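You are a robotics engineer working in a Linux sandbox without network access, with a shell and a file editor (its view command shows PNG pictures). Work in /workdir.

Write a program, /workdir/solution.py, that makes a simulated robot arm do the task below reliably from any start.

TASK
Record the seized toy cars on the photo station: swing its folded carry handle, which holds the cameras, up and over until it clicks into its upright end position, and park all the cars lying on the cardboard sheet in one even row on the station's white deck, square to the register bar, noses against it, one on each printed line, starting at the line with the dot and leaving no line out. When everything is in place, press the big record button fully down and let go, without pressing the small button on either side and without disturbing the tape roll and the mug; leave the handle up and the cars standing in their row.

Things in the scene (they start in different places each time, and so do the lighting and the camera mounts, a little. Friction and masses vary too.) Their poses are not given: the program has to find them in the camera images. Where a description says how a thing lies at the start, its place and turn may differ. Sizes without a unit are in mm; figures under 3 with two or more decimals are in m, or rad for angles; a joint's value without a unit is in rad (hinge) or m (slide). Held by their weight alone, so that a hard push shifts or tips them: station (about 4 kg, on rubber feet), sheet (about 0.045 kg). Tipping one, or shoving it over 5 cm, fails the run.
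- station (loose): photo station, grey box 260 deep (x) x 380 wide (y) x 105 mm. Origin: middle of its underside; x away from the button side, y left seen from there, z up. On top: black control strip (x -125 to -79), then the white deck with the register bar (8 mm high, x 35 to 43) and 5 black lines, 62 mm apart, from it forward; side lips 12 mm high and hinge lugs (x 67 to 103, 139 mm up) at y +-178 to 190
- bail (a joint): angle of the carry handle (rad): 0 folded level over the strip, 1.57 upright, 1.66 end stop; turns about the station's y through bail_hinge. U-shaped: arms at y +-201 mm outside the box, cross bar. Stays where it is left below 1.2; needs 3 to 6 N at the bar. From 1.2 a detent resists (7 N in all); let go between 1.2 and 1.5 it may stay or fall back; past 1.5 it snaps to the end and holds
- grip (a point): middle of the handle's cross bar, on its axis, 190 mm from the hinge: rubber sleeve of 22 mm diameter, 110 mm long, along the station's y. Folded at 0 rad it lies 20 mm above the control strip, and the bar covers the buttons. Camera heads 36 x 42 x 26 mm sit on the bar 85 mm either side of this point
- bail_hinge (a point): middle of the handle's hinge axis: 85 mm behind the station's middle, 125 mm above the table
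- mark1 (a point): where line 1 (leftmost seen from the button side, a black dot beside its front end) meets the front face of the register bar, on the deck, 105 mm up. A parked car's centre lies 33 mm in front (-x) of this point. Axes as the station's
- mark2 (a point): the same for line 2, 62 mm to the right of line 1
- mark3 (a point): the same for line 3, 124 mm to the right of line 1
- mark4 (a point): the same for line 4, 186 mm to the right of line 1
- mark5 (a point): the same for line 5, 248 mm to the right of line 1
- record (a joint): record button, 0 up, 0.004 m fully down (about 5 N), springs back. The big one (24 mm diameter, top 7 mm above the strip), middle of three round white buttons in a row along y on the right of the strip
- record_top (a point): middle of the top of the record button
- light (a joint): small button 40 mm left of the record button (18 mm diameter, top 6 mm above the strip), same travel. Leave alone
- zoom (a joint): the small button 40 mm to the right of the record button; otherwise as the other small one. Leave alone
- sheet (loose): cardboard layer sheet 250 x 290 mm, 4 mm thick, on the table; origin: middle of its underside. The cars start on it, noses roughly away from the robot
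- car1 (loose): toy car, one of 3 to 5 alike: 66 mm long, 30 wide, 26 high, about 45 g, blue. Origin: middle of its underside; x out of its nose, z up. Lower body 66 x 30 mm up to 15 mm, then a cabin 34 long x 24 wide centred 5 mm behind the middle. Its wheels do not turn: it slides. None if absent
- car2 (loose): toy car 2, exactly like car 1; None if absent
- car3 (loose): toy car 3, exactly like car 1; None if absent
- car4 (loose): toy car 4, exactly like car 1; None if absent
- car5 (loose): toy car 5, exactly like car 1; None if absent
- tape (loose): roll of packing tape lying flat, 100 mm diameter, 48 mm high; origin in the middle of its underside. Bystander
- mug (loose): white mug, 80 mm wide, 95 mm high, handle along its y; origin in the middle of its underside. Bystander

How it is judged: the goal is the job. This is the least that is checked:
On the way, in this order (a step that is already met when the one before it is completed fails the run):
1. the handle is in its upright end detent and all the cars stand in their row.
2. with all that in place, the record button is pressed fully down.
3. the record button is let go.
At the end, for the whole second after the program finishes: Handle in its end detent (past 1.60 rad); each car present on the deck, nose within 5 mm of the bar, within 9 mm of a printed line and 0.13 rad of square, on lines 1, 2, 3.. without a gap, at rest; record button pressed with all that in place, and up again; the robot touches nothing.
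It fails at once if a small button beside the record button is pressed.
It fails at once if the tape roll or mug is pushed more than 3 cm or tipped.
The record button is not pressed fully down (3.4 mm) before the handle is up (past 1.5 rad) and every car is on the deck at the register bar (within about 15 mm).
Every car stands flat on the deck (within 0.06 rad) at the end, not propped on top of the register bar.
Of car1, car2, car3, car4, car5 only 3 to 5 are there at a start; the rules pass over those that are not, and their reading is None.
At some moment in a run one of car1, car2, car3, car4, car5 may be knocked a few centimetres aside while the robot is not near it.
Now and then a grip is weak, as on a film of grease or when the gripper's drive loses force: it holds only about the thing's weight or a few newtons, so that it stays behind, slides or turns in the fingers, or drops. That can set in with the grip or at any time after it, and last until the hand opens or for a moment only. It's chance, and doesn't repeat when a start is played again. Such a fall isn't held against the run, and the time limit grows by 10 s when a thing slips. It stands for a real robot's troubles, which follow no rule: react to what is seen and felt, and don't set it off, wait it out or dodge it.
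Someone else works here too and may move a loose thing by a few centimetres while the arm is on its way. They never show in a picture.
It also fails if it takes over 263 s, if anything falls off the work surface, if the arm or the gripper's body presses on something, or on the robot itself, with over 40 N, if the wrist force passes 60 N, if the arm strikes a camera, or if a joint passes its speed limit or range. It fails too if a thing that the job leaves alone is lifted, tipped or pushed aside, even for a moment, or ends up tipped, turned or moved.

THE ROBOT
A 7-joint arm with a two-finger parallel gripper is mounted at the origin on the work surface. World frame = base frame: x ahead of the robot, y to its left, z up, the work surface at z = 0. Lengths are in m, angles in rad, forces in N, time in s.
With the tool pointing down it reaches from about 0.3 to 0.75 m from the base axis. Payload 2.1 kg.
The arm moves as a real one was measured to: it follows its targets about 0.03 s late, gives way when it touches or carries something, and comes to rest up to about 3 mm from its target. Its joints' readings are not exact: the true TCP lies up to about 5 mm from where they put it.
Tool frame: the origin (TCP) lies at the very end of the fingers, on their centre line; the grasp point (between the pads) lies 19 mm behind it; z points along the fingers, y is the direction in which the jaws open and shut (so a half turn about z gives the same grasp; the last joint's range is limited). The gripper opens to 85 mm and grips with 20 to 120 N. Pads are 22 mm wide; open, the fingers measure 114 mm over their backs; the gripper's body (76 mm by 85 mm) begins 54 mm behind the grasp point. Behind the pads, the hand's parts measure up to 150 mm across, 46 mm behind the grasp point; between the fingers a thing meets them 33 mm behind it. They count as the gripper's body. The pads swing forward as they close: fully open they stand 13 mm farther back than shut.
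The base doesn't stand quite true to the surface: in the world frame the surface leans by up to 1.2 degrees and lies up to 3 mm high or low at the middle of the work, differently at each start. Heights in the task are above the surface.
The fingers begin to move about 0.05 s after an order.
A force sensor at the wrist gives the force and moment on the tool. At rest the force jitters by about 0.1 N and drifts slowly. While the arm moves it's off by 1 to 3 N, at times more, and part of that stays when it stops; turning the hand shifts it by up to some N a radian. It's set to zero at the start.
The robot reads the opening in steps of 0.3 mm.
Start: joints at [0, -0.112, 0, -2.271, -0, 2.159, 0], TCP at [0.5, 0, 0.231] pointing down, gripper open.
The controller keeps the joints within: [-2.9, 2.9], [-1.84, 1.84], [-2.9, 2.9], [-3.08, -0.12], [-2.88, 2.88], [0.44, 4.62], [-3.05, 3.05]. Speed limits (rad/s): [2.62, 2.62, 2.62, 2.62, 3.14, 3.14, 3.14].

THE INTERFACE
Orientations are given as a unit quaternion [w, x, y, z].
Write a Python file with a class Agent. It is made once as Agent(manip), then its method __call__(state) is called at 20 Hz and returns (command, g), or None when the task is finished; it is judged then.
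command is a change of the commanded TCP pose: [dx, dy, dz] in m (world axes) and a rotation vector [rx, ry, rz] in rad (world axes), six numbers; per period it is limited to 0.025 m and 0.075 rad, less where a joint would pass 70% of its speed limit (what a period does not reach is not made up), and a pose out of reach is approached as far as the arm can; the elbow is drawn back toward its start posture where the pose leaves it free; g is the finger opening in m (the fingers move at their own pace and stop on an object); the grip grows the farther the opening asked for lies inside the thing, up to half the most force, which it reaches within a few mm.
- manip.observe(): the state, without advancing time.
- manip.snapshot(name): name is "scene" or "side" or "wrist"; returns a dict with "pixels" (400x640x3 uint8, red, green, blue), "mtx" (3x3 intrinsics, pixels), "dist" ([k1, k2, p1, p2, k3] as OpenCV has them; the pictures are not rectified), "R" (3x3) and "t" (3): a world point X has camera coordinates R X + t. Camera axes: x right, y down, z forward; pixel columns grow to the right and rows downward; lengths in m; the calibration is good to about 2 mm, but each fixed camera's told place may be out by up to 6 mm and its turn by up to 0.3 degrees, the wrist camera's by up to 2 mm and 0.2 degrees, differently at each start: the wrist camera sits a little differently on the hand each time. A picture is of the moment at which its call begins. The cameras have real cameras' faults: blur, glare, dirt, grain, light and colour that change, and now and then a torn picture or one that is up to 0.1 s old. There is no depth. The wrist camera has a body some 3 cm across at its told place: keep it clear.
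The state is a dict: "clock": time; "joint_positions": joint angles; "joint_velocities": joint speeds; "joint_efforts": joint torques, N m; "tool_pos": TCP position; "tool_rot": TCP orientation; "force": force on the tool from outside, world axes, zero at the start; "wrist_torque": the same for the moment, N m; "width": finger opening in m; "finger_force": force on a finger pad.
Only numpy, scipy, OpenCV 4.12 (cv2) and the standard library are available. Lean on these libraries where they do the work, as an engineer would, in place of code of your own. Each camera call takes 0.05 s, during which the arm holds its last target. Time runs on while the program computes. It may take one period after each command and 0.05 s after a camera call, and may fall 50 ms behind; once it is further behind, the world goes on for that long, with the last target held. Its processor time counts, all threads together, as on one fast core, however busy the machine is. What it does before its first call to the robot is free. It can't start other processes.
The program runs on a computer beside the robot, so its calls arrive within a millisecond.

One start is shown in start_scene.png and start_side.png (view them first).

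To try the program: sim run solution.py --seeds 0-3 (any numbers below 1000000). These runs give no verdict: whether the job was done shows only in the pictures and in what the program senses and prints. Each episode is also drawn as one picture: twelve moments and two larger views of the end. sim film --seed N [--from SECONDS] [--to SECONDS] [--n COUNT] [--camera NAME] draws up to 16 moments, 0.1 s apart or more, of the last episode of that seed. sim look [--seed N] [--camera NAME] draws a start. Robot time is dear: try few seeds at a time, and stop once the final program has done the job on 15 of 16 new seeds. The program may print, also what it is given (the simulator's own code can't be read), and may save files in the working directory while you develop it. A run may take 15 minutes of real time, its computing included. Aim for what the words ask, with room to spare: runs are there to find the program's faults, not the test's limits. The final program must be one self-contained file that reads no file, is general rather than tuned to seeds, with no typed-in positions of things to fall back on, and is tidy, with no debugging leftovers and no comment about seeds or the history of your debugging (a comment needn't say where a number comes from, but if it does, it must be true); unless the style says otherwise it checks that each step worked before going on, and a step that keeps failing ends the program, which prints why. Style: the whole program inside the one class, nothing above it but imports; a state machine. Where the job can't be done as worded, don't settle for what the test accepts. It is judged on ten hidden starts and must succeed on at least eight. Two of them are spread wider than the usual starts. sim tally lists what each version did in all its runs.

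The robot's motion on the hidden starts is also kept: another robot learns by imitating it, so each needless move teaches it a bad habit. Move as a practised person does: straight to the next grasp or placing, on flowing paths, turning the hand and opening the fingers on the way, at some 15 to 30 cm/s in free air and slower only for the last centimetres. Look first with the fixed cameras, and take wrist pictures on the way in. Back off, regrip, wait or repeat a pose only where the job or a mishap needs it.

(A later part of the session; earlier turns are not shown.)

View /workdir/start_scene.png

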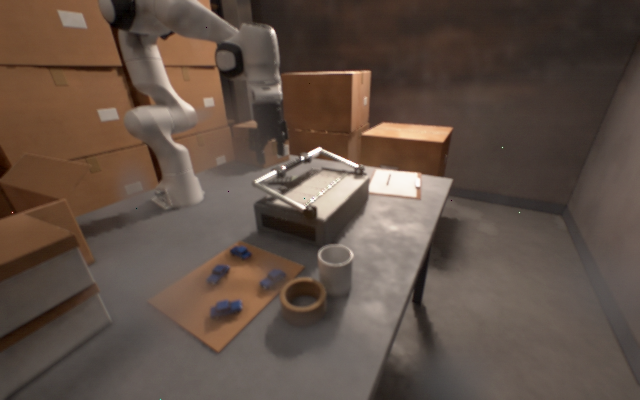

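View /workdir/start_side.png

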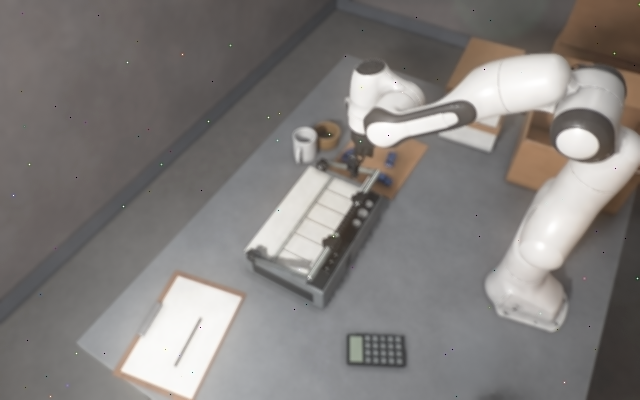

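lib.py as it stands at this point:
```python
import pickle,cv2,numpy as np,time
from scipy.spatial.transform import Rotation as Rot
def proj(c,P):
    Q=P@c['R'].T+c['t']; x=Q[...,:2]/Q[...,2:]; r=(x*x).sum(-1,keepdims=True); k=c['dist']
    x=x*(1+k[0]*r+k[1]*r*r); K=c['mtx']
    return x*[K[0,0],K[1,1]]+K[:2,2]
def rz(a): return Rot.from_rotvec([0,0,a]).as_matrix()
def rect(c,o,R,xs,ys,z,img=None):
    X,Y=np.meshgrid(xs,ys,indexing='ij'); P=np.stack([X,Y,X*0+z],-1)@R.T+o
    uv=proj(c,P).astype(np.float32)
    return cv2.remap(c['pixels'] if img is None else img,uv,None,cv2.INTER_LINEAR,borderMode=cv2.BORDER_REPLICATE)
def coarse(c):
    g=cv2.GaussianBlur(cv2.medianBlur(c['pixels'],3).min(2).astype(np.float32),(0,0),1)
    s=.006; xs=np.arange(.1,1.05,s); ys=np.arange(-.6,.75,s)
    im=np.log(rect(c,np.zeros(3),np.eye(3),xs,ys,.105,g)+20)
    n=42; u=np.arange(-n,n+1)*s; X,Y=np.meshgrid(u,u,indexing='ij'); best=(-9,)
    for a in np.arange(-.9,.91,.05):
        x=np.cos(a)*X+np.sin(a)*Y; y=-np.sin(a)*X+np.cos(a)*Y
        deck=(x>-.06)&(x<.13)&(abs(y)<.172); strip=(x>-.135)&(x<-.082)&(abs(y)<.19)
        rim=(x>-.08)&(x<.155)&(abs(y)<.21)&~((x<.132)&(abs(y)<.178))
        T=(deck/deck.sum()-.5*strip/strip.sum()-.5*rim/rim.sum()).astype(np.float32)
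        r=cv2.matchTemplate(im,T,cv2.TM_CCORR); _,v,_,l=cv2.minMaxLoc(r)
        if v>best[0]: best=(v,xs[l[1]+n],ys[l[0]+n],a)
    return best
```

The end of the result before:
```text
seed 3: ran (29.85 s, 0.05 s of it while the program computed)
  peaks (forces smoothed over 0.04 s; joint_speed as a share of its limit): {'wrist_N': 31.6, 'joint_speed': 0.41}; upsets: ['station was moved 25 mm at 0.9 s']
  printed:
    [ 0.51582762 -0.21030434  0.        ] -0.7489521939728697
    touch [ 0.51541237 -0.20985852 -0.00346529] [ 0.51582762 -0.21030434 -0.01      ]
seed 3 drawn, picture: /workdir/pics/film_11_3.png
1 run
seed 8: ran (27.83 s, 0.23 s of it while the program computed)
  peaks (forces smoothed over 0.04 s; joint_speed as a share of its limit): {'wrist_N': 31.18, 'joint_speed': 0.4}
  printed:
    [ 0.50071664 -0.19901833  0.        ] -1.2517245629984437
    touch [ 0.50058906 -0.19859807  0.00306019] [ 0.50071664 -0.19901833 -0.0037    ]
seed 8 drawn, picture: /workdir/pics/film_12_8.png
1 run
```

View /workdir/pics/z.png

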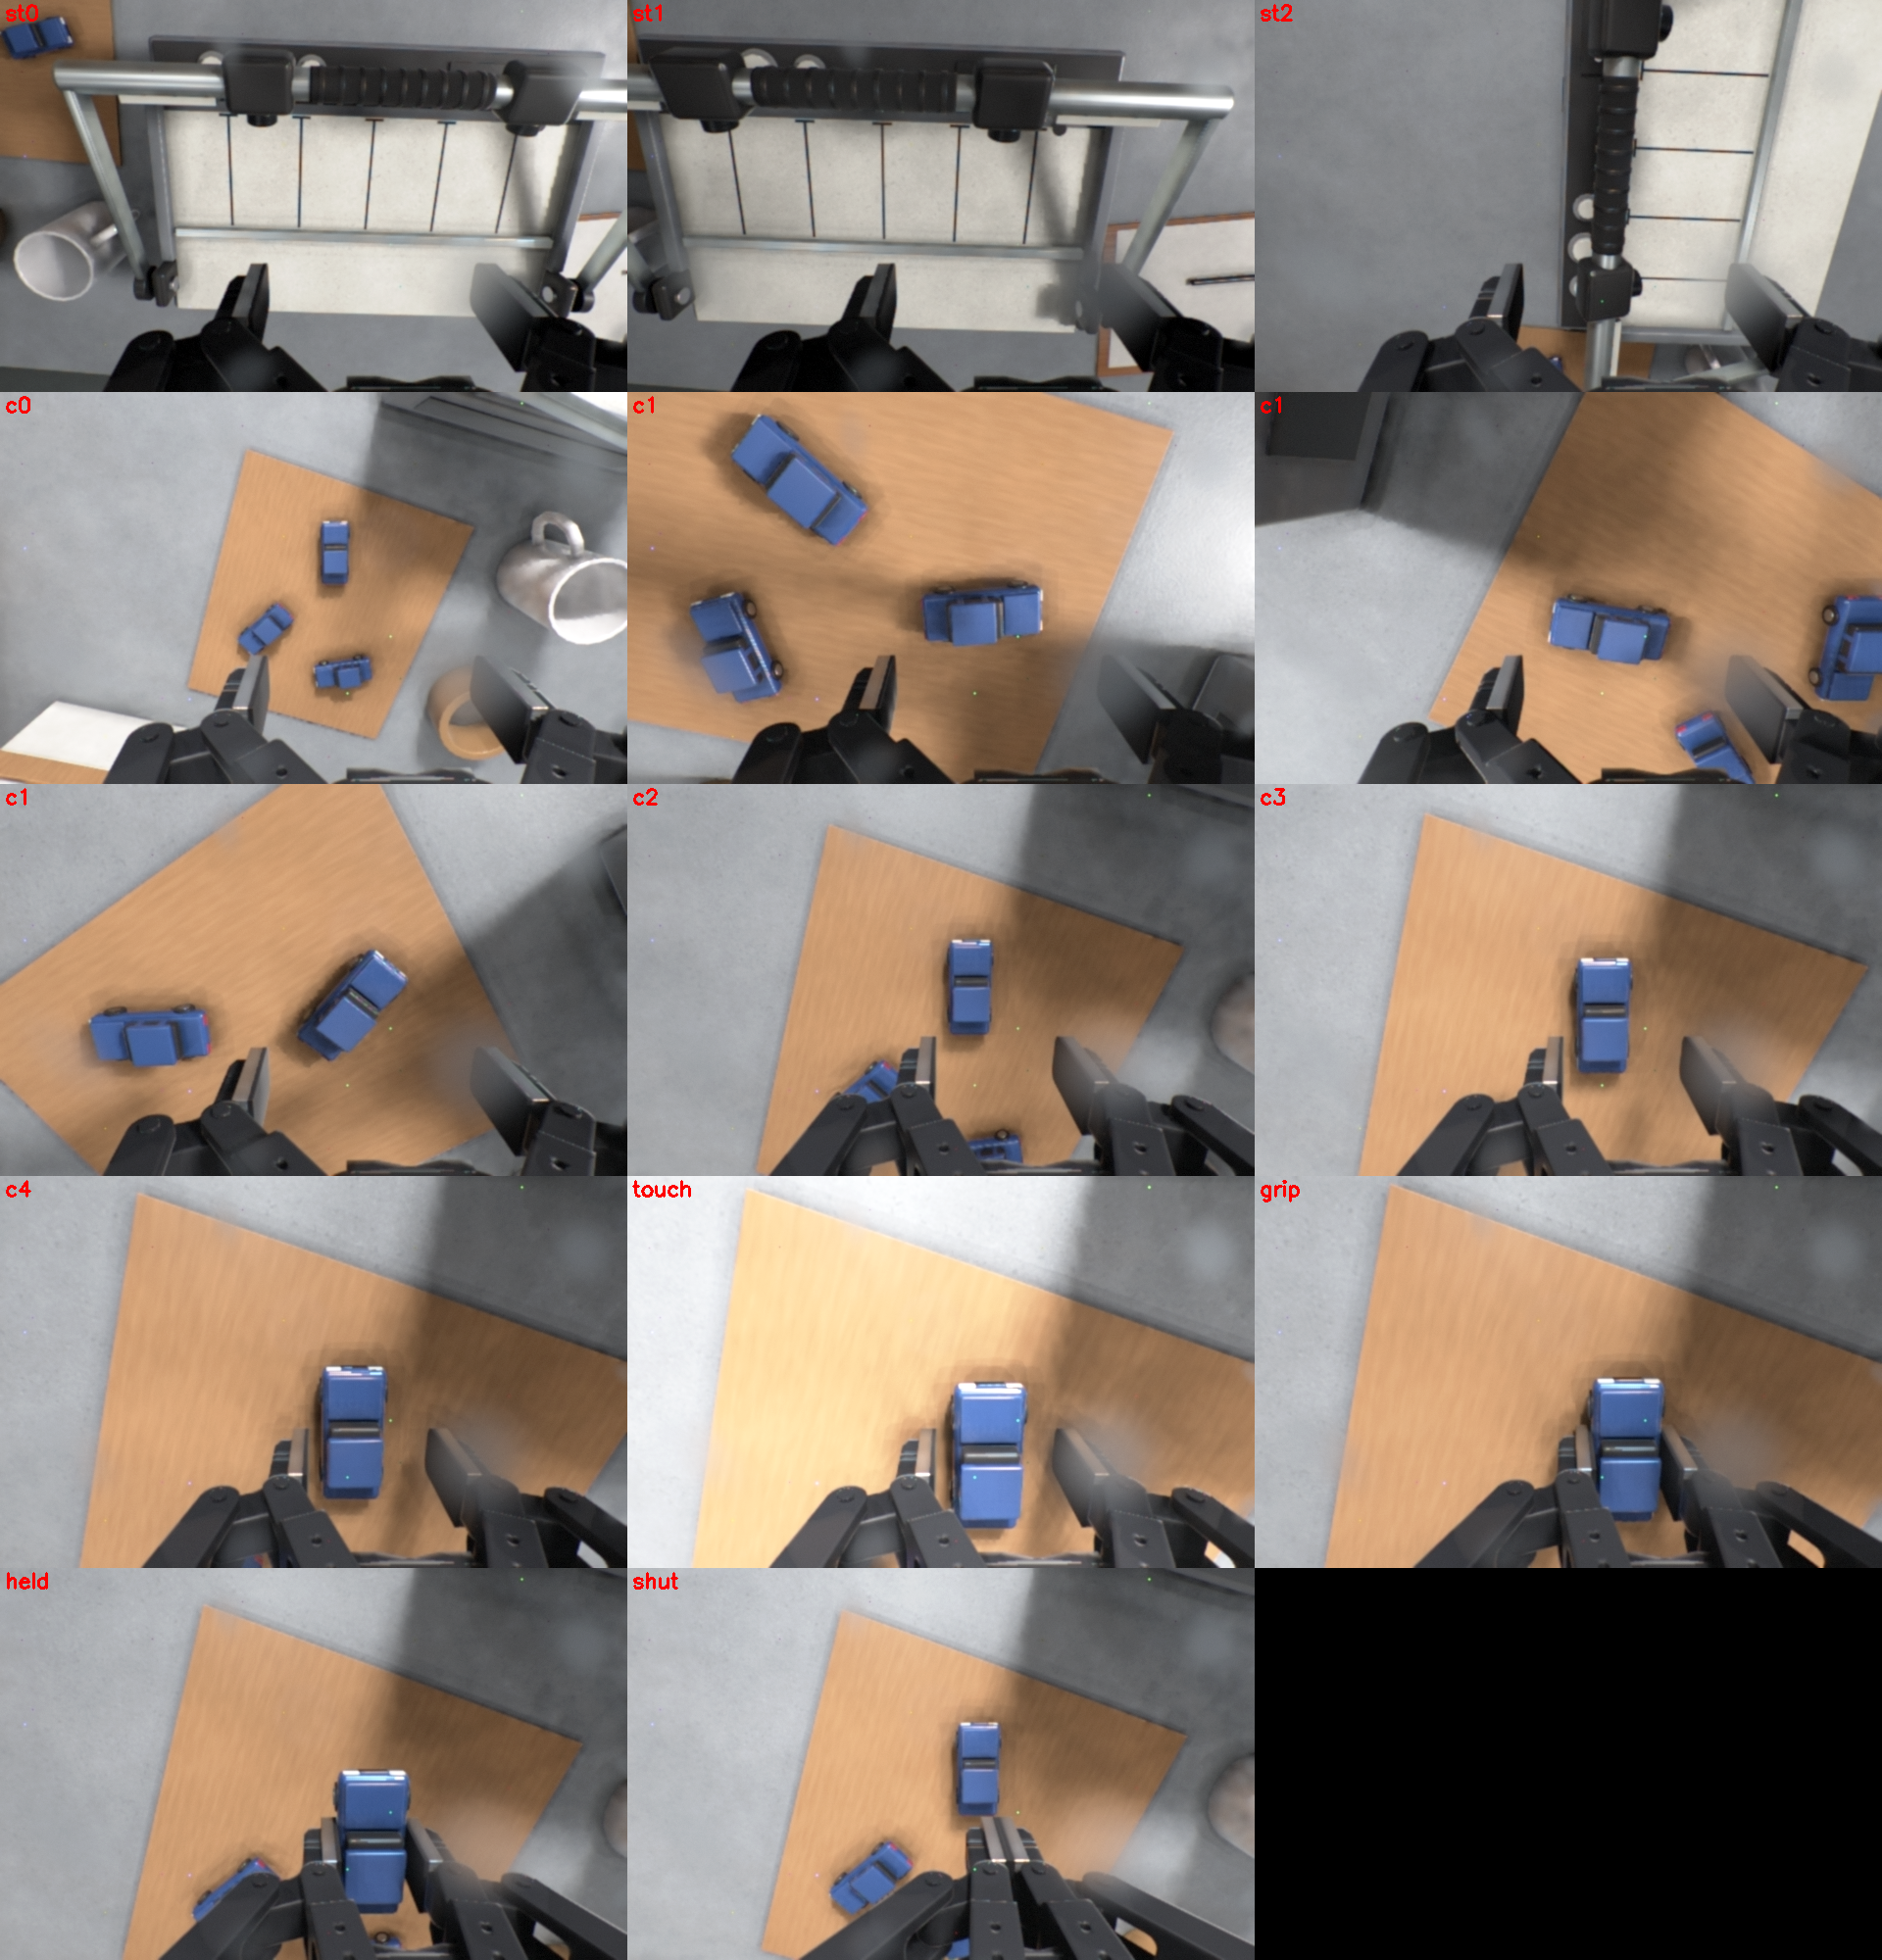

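```bash
cd /workdir; cat > t3.py <<'E'
from lib import *
np.set_printoptions(precision=1,suppress=True,linewidth=200)
log,pics=pickle.load(open('data/p1_1.pkl','rb'))
def show(a,b):
  for st,p,q,g in log[a:b]:
    print(f"{st['clock']:.2f}",p*1e3,(st['tool_pos']-p)*1e3,(Rot.from_quat(st['tool_rot'],scalar_first=True)*Rot.from_quat(q).inv()).as_rotvec()*1e3,st['force'],g,round(st['width']*1e3,1),round(st['finger_force'],1))
show(0,50)
i=[i for i,l in enumerate(log) if l[3]==.02][0]; print(); show(i-26,i+22)
c=[c for c in pics if c['tag']=='st1'][0]; b=coarse(pics[0]); print(b)
A=rect(c,np.array([b[1],b[2],0]),rz(b[3]),np.arange(.16,-.16,-.0004),np.arange(.23,-.23,-.0004),.105)
T=[]
for c in pics:
    if c['tag'] in('c1','c4'):
        uv=proj(c,np.array([.5007,-.199,.015])); T.append(cv2.resize(cv2.getRectSubPix(c['pixels'],(160,160),tuple(uv)),(575,575),interpolation=cv2.INTER_CUBIC))
cv2.imwrite('pics/z.png',np.vstack([A[:,:1150],np.hstack(T[:2]),np.hstack(T[2:])])[...,::-1])
for c in pics[2:8]:
    st=c['st']; R=Rot.from_quat(st['tool_rot'],scalar_first=True); print(c['tag'],R.inv().apply(-c['R'].T@c['t']-st['tool_pos'])*1e3,(c['R']@R.as_matrix()).ravel()*1e3)
E
python3 t3.py
```

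View /workdir/pics/z.png

View /workdir/pics/film_12_8.png

```text
0.00 [499.1  -0.  230.8] [0. 0. 0.] [0. 0. 0.] [0. 0. 0.] 0.085 85.3 0.0
0.20 [499.7   0.8 231. ] [-0.6 -0.8 -0.2] [-0.  -0.  -0.6] [ 0.1 -0.3 -0.2] 0.085 85.3 0.0
0.25 [501.4   3.2 231.8] [-1.9 -2.7 -0.7] [-0.1 -0.7 -1.5] [-0.3 -0.9 -0.8] 0.085 85.0 0.0
0.30 [504.1   6.9 232.9] [-3.  -4.5 -0.9] [-0.4 -3.  -0.8] [-1.7 -1.3 -0.4] 0.085 85.0 0.0
0.35 [507.7  11.8 234.5] [-3.3 -5.7 -0.9] [-0.7 -6.3  1.3] [-0.6 -2.4 -0.4] 0.085 85.0 0.0
0.40 [512.1  17.7 236.4] [-3.5 -5.9 -1.1] [-1.1 -8.   1.4] [ 0.  -0.9 -0.3] 0.085 85.0 0.0
0.45 [517.1  24.6 238.5] [-3.8 -5.5 -1.4] [-1.4 -7.8  1.6] [-1.6  0.8  0.5] 0.085 85.0 0.0
0.50 [522.7  32.1 240.9] [-3.9 -5.  -1.8] [-1.5 -7.3  1.8] [-0.1 -0.9 -0.2] 0.085 85.0 0.0
0.55 [528.6  40.3 243.5] [-3.9 -4.8 -2. ] [-1.3 -7.4  1.7] [-0.3  0.8 -1.4] 0.085 85.0 0.0
0.60 [534.9  48.8 246.2] [-3.8 -4.9 -2.2] [-0.8 -7.7  1.5] [-0.5  0.2 -1.2] 0.085 85.0 0.0
0.65 [541.3  57.6 249. ] [-3.9 -5.  -2.2] [-0.1 -7.9  1.3] [ 0.5 -0.2  0.5] 0.085 85.0 0.0
0.70 [547.8  66.4 251.8] [-3.9 -5.  -2.1] [ 1.  -7.9  1.1] [ 0.  -0.4  0.2] 0.085 85.0 0.0
0.75 [554.3  75.2 254.6] [-3.9 -4.6 -2. ] [ 2.3 -7.7  1. ] [ 0.4 -0.4 -0.4] 0.085 85.0 0.0
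0.80 [560.5  83.7 257.3] [-3.8 -4.  -1.9] [ 3.8 -7.4  0.9] [ 0.8  0.8 -0.6] 0.085 85.0 0.0
0.85 [566.5  91.9 259.8] [-3.6 -3.3 -1.9] [ 4.9 -7.   1.1] [ 1.3  0.5 -1.1] 0.085 85.0 0.0
0.90 [572.1  99.4 262.2] [-3.3 -2.8 -1.9] [ 4.9 -6.6  1.3] [ 1.3  0.9 -0.5] 0.085 85.0 0.0
0.95 [577.1 106.3 264.4] [-2.8 -2.4 -1.8] [ 4.6 -6.2  1.4] [ 0.6  1.3 -0.1] 0.085 85.0 0.0
1.00 [581.5 112.2 266.3] [-2.3 -1.9 -1.7] [ 4.5 -5.7  1.5] [ 0.5 -0.9 -0.8] 0.085 85.0 0.0
1.05 [585.1 117.1 267.8] [-1.6 -1.3 -1.5] [ 4.4 -5.2  1.7] [1.7 0.4 0.6] 0.085 85.0 0.0
1.10 [587.8 120.8 269. ] [-0.9 -0.6 -1.2] [ 4.3 -4.6  1.9] [ 0.7  1.1 -0.1] 0.085 85.0 0.0
1.15 [589.5 123.2 269.7] [-0.2  0.2 -0.9] [ 4.  -3.9  2.2] [ 1.6  1.5 -0.2] 0.085 85.0 0.0
1.20 [590.1 124.  270. ] [ 0.7  1.1 -0.5] [ 3.8 -3.1  2.6] [1.3 0.9 0. ] 0.085 85.0 0.0
1.25 [590.1 124.  270. ] [ 1.1  1.5 -0.3] [ 3.6 -2.4  2.6] [ 0.9  0.4 -0.3] 0.085 85.0 0.0
1.30 [590.1 124.  270. ] [ 1.1  1.  -0.3] [ 3.4 -2.   1.9] [ 0.3  0.2 -0.1] 0.085 85.0 0.0
1.35 [590.1 124.  270. ] [ 1.2  0.4 -0.3] [ 3.2 -1.9  0.8] [ 0.9 -0.2 -0. ] 0.085 85.0 0.0
1.40 [590.1 124.  270. ] [ 1.3 -0.1 -0.3] [ 3.1 -1.9  0. ] [ 0.1 -0.4 -0.3] 0.085 85.0 0.0
1.45 [590.1 124.  270. ] [ 1.3 -0.2 -0.3] [ 2.9 -2.  -0. ] [ 0.1 -0.3  0. ] 0.085 85.0 0.0
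1.50 [590.1 124.  270. ] [ 1.2  0.  -0.4] [ 2.6 -2.   0.3] [ 0.1 -0.3 -0.1] 0.085 85.0 0.0
1.60 [590.  125.5 269.7] [ 1.2 -0.7 -0.1] [ 2.4 -2.   1.5] [ 0.4 -0.3  0.1] 0.085 85.0 0.0
1.65 [589.5 129.5 268.9] [ 1.4 -3.6  0.7] [ 2.4 -2.   2.4] [ 0.3 -1.6 -0. ] 0.085 85.0 0.0
1.70 [588.9 135.8 267.6] [ 1.3 -6.6  1.6] [ 2.3 -1.4  2.1] [ 0.1 -1.7  0.1] 0.085 85.0 0.0
1.75 [588.1 143.7 266. ] [ 0.6 -8.2  2.2] [2.3 0.3 2.3] [ 1.1 -2.2 -0.3] 0.085 85.0 0.0
1.85 [587.2 153.  264.2] [-1.1 -2.6  0.8] [2.8 1.7 4. ] [-0.5  0.1 -0.6] 0.085 85.0 0.0
1.90 [586.2 163.2 262.1] [-0.6 -6.   1.3] [3.6 1.2 2.7] [ 0.6 -1.6 -0.3] 0.085 85.0 0.0
1.95 [585.1 173.8 260. ] [-0.2 -8.   1.7] [4.7 1.  2.5] [ 1.4 -1.9  0.7] 0.085 85.0 0.0
2.00 [584.  184.3 257.9] [-0.2 -7.7  1.6] [5.1 1.2 3. ] [ 0.4 -0.8 -0.3] 0.085 85.0 0.0
2.10 [583.  194.5 255.8] [-1.3 -0.7 -0.3] [1.7 1.4 4.8] [ 0.1  1.7 -1.7] 0.085 85.0 0.0
2.15 [582.1 203.8 254. ] [-0.8 -4.4  0.4] [2.2 1.2 2.8] [ 0.7 -1.5 -0.3] 0.085 85.0 0.0
2.20 [581.3 211.8 252.4] [-0.3 -5.9  1.1] [3.6 0.8 2.4] [ 0.6 -1.6  0.4] 0.085 85.0 0.0
2.25 [580.7 218.  251.1] [-0.4 -4.6  1. ] [4.3 0.9 2.8] [ 1.4  0.3 -0.1] 0.085 85.0 0.0
2.35 [580.3 222.1 250.3] [-1.4  1.5 -0.6] [1.5 1.5 3.9] [ 0.6  1.3 -0.3] 0.085 85.0 0.0
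2.40 [580.1 223.5 250. ] [-1.2  1.4 -0.8] [1.4 1.3 2.9] [ 0.2  1.  -0.5] 0.085 85.0 0.0
2.45 [580.1 223.5 250. ] [-0.8  1.1 -0.6] [1.5 0.9 2.1] [ 0.2  0.2 -0.3] 0.085 85.0 0.0
2.50 [580.1 223.5 250. ] [-0.2  0.1 -0.3] [1.4 0.  0.4] [ 0.5 -0.2 -0.2] 0.085 85.0 0.0
2.55 [580.1 223.5 250. ] [ 0.4 -0.7 -0.1] [ 1.2 -0.5 -1.1] [ 0.3 -0.6  0. ] 0.085 85.0 0.0
2.60 [580.1 223.5 250. ] [ 0.5 -1.1 -0.1] [ 0.9 -0.7 -1.3] [ 0.2 -0.4 -0.3] 0.085 85.0 0.0
2.65 [580.1 223.5 250. ] [ 0.4 -0.9 -0.1] [ 0.5 -0.8 -0.9] [ 0.1 -0.2 -0.2] 0.085 85.0 0.0
2.70 [580.1 223.5 250. ] [ 0.3 -0.4 -0.1] [ 0.1 -0.9 -0. ] [ 0.3  0.  -0.1] 0.085 85.0 0.0
2.80 [580.  223.3 250. ] [ 0.3  0.1 -0.2] [-0.5 -1.1  3.8] [0.4 0.1 0.1] 0.085 85.0 0.0
2.85 [579.6 222.6 250.1] [ 0.9  0.2 -0.3] [-0.9 -1.2  7.3] [-0.  -0.4 -0.2] 0.085 85.0 0.0

20.25 [ 500.7 -199.     8.2] [-0.3  0.5  1.2] [-0.6  0.7  2.4] [-0.7  2.8  0.2] 0.052 51.9 0.0
20.30 [ 500.7 -199.     7.5] [-0.3  0.4  1.3] [-0.6  0.7  2.4] [-1.   2.6  0.5] 0.052 51.9 0.0
20.35 [ 500.7 -199.     6.8] [-0.3  0.5  1.3] [-0.6  0.7  2.4] [-0.8  2.6  0.1] 0.052 51.9 0.0
20.40 [ 500.7 -199.     6.1] [-0.3  0.5  1.4] [-0.6  0.7  2.4] [-1.1  2.4  0.4] 0.052 51.9 0.0
20.45 [ 500.7 -199.     5.4] [-0.3  0.5  1.3] [-0.6  0.7  2.4] [-1.5  3.2  0. ] 0.052 51.9 0.0
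20.50 [ 500.7 -199.     4.7] [-0.3  0.5  1.3] [-0.6  0.7  2.4] [-1.4  3.2  0.3] 0.052 51.9 0.0
20.55 [ 500.7 -199.     4. ] [-0.3  0.5  1.3] [-0.6  0.7  2.4] [-1.4  2.9  0.2] 0.052 51.9 0.0
20.60 [ 500.7 -199.     3.3] [-0.3  0.5  1.3] [-0.6  0.7  2.4] [-0.7  2.8  0.2] 0.052 51.9 0.0
20.65 [ 500.7 -199.     2.6] [-0.3  0.5  1.3] [-0.6  0.7  2.4] [-0.9  3.1  0.2] 0.052 51.9 0.0
20.70 [ 500.7 -199.     1.9] [-0.2  0.4  1.4] [-0.6  0.5  2.4] [-3.7  4.2  8.7] 0.052 51.9 4.9
20.75 [ 500.7 -199.     1.2] [-0.1  0.4  2.1] [-0.8  0.2  2.4] [-1.9  3.5  2.7] 0.052 51.9 1.2
20.80 [ 500.7 -199.     0.5] [-0.1  0.4  2.8] [-0.7  0.2  2.4] [-2.3  3.7  4.2] 0.052 51.9 2.0
20.85 [ 500.7 -199.    -0.2] [-0.1  0.4  3.4] [-0.7  0.2  2.4] [-2.8  3.9  6.2] 0.052 51.9 3.0
20.90 [ 500.7 -199.    -0.9] [-0.1  0.4  4.1] [-0.7  0.3  2.4] [-3.2  4.   7.6] 0.052 51.9 3.8
20.95 [ 500.7 -199.    -1.6] [-0.1  0.4  4.8] [-0.7  0.3  2.4] [-3.7  4.2  9.2] 0.052 51.9 4.6
21.00 [ 500.7 -199.    -2.3] [-0.1  0.4  5.4] [-0.7  0.3  2.4] [-4.3  4.5 10.9] 0.052 51.9 5.4
21.05 [ 500.7 -199.    -3. ] [-0.1  0.4  6.1] [-0.7  0.4  2.4] [-4.6  4.7 12.5] 0.052 51.9 6.2
21.10 [ 500.7 -199.    -3.7] [-0.1  0.4  6.8] [-0.7  0.4  2.4] [-5.3  4.9 14.2] 0.052 51.9 7.0
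21.20 [ 500.7 -199.    -0.2] [-0.   0.4  3.4] [-0.8  0.1  2.4] [-3.7  4.5  9. ] 0.052 51.9 4.4
21.25 [ 500.7 -199.     3.3] [0.2 0.3 0.1] [-0.9 -0.3  2.4] [-2.   3.2  1.8] 0.052 51.9 0.9
21.30 [ 500.7 -199.     3.3] [0.3 0.2 0.2] [-1.  -0.5  2.4] [-1.1  3.1  0. ] 0.052 51.9 0.0
21.35 [ 500.7 -199.     3.3] [0.4 0.2 0.2] [-1.1 -0.6  2.4] [-1.1  3.1 -0.1] 0.052 51.9 0.0
21.40 [ 500.7 -199.     3.3] [0.4 0.2 0.2] [-1.1 -0.7  2.4] [-1.1  3.   0. ] 0.052 51.9 0.0
21.45 [ 500.7 -199.     3.3] [0.4 0.2 0.2] [-1.1 -0.6  2.4] [-1.  3.  0.] 0.052 51.9 0.0
21.50 [ 500.7 -199.     3.3] [0.4 0.2 0.2] [-1.1 -0.7  2.4] [-1.2  3.   0. ] 0.052 51.9 0.0
21.55 [ 500.7 -199.     3.3] [0.4 0.2 0.2] [-1.1 -0.6  2.4] [-1.2  3.  -0. ] 0.052 51.9 0.0
21.60 [ 500.7 -199.     3.3] [0.4 0.2 0.2] [-1.1 -0.6  2.4] [-1.   2.9 -0.1] 0.02 51.9 0.0
21.65 [ 500.7 -199.     3.3] [1.1 0.  1. ] [-1.8 -2.5  2.6] [-1.1  3.   1.2] 0.02 46.0 0.3
21.70 [ 500.7 -199.     3.3] [ 1.3 -0.3  2. ] [-2.2 -2.9  2.2] [-3.3  2.8  4.9] 0.02 38.9 2.3
21.75 [ 500.7 -199.     3.3] [ 1.1 -0.8  2.7] [-2.4 -2.4  1.4] [-2.8  2.6  5.9] 0.02 31.3 3.1
21.80 [ 500.7 -199.     3.3] [ 1.3 -0.9  3.5] [-2.6 -2.9  1.4] [-1.2  2.7  1.1] 0.02 28.6 61.1
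21.85 [ 500.7 -199.     3.3] [ 1.2 -0.7  3.2] [-2.4 -2.4  1.8] [-1.8  2.8  2. ] 0.02 28.6 61.9
21.90 [ 500.7 -199.     3.3] [ 1.2 -0.7  3.2] [-2.4 -2.4  1.8] [-1.9  3.1  7.8] 0.02 28.6 63.5
21.95 [ 500.7 -199.     3.3] [ 1.2 -0.7  3.2] [-2.4 -2.4  1.8] [-1.7  2.4  6.1] 0.02 28.6 63.2
22.00 [ 500.7 -199.     3.3] [ 1.2 -0.7  3.1] [-2.4 -2.4  1.8] [-1.5  2.7  5.8] 0.02 28.6 63.2
22.05 [ 500.7 -199.     3.3] [ 1.2 -0.7  3.2] [-2.4 -2.4  1.8] [-1.5  2.6  5.7] 0.02 28.6 63.1
22.10 [ 500.7 -199.     3.3] [ 1.2 -0.7  3.2] [-2.4 -2.4  1.8] [-1.8  2.7  5.8] 0.02 28.6 63.1
22.15 [ 500.7 -199.     3.3] [ 1.2 -0.7  3.2] [-2.4 -2.4  1.8] [-1.6  2.6  5.8] 0.02 28.6 63.1
22.20 [ 500.7 -199.     3.3] [ 1.2 -0.7  3.1] [-2.4 -2.4  1.8] [-1.6  2.5  5.7] 0.02 28.6 63.1
22.25 [ 500.7 -199.     3.3] [ 1.2 -0.7  3.2] [-2.4 -2.4  1.8] [-1.6  2.6  5.7] 0.02 28.6 63.1
22.35 [ 500.7 -199.     5.2] [ 1.2 -0.7  1.3] [-2.4 -2.5  1.8] [-1.1  2.4  3.4] 0.02 28.6 62.8
22.40 [ 500.7 -199.    10.3] [ 1.4 -0.7 -3.4] [-2.6 -2.9  1.8] [-1.   2.8 -1.4] 0.02 28.6 61.3
22.45 [ 500.7 -199.    17.9] [ 1.7 -0.8 -8.8] [-2.8 -3.2  1.9] [-0.6  3.4 -3.4] 0.02 28.6 61.3
22.50 [ 500.7 -199.    27.3] [  2.3  -1.1 -12.1] [-3.2 -4.2  1.9] [-0.5  4.  -4.7] 0.02 28.6 61.3
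22.55 [ 500.7 -199.    37.9] [  3.1  -1.4 -12.1] [-3.9 -5.6  1.8] [-1.2  3.7 -4.2] 0.02 28.6 61.3
22.60 [ 500.7 -199.    48.7] [ 3.6 -1.7 -9.3] [-4.4 -6.5  1.8] [ 0.1  4.8 -1.5] 0.02 28.6 61.3
22.65 [ 500.7 -199.    59.3] [ 3.5 -1.6 -5.3] [-4.5 -6.4  1.8] [ 0.7  2.8 -1. ] 0.02 28.6 61.3
22.70 [ 500.7 -199.    68.7] [ 2.9 -1.4 -1.5] [-4.3 -5.7  1.8] [-0.5  2.1 -0. ] 0.02 28.6 61.3
(0.6688876152038574, np.float64(0.6100000000000004), np.float64(0.12600000000000067), np.float64(0.10000000000000087))
start [ -78.4   23.7 -142.8] [   -0.1 -1000.     -0.6   951.1     0.1  -308.9   308.9    -0.7   951.1]
st0 [ -78.4   23.7 -142.8] [   -0.1 -1000.     -0.6   951.1     0.1  -308.9   308.9    -0.7   951.1]
mv [ -78.4   23.7 -142.8] [   -0.1 -1000.     -0.6   951.1     0.1  -308.9   308.9    -0.6   951.1]
mv [ -78.4   23.7 -142.7] [   -0.1 -1000.     -0.6   951.1     0.1  -308.9   308.9    -0.6   951.1]
mv [ -78.4   23.7 -142.8] [   -0.1 -1000.     -0.6   951.1     0.1  -309.    309.     -0.7   951.1]
st1 [ -78.4   23.7 -142.8] [   -0.1 -1000.     -0.6   951.1     0.1  -308.9   308.9    -0.6   951.1]
```

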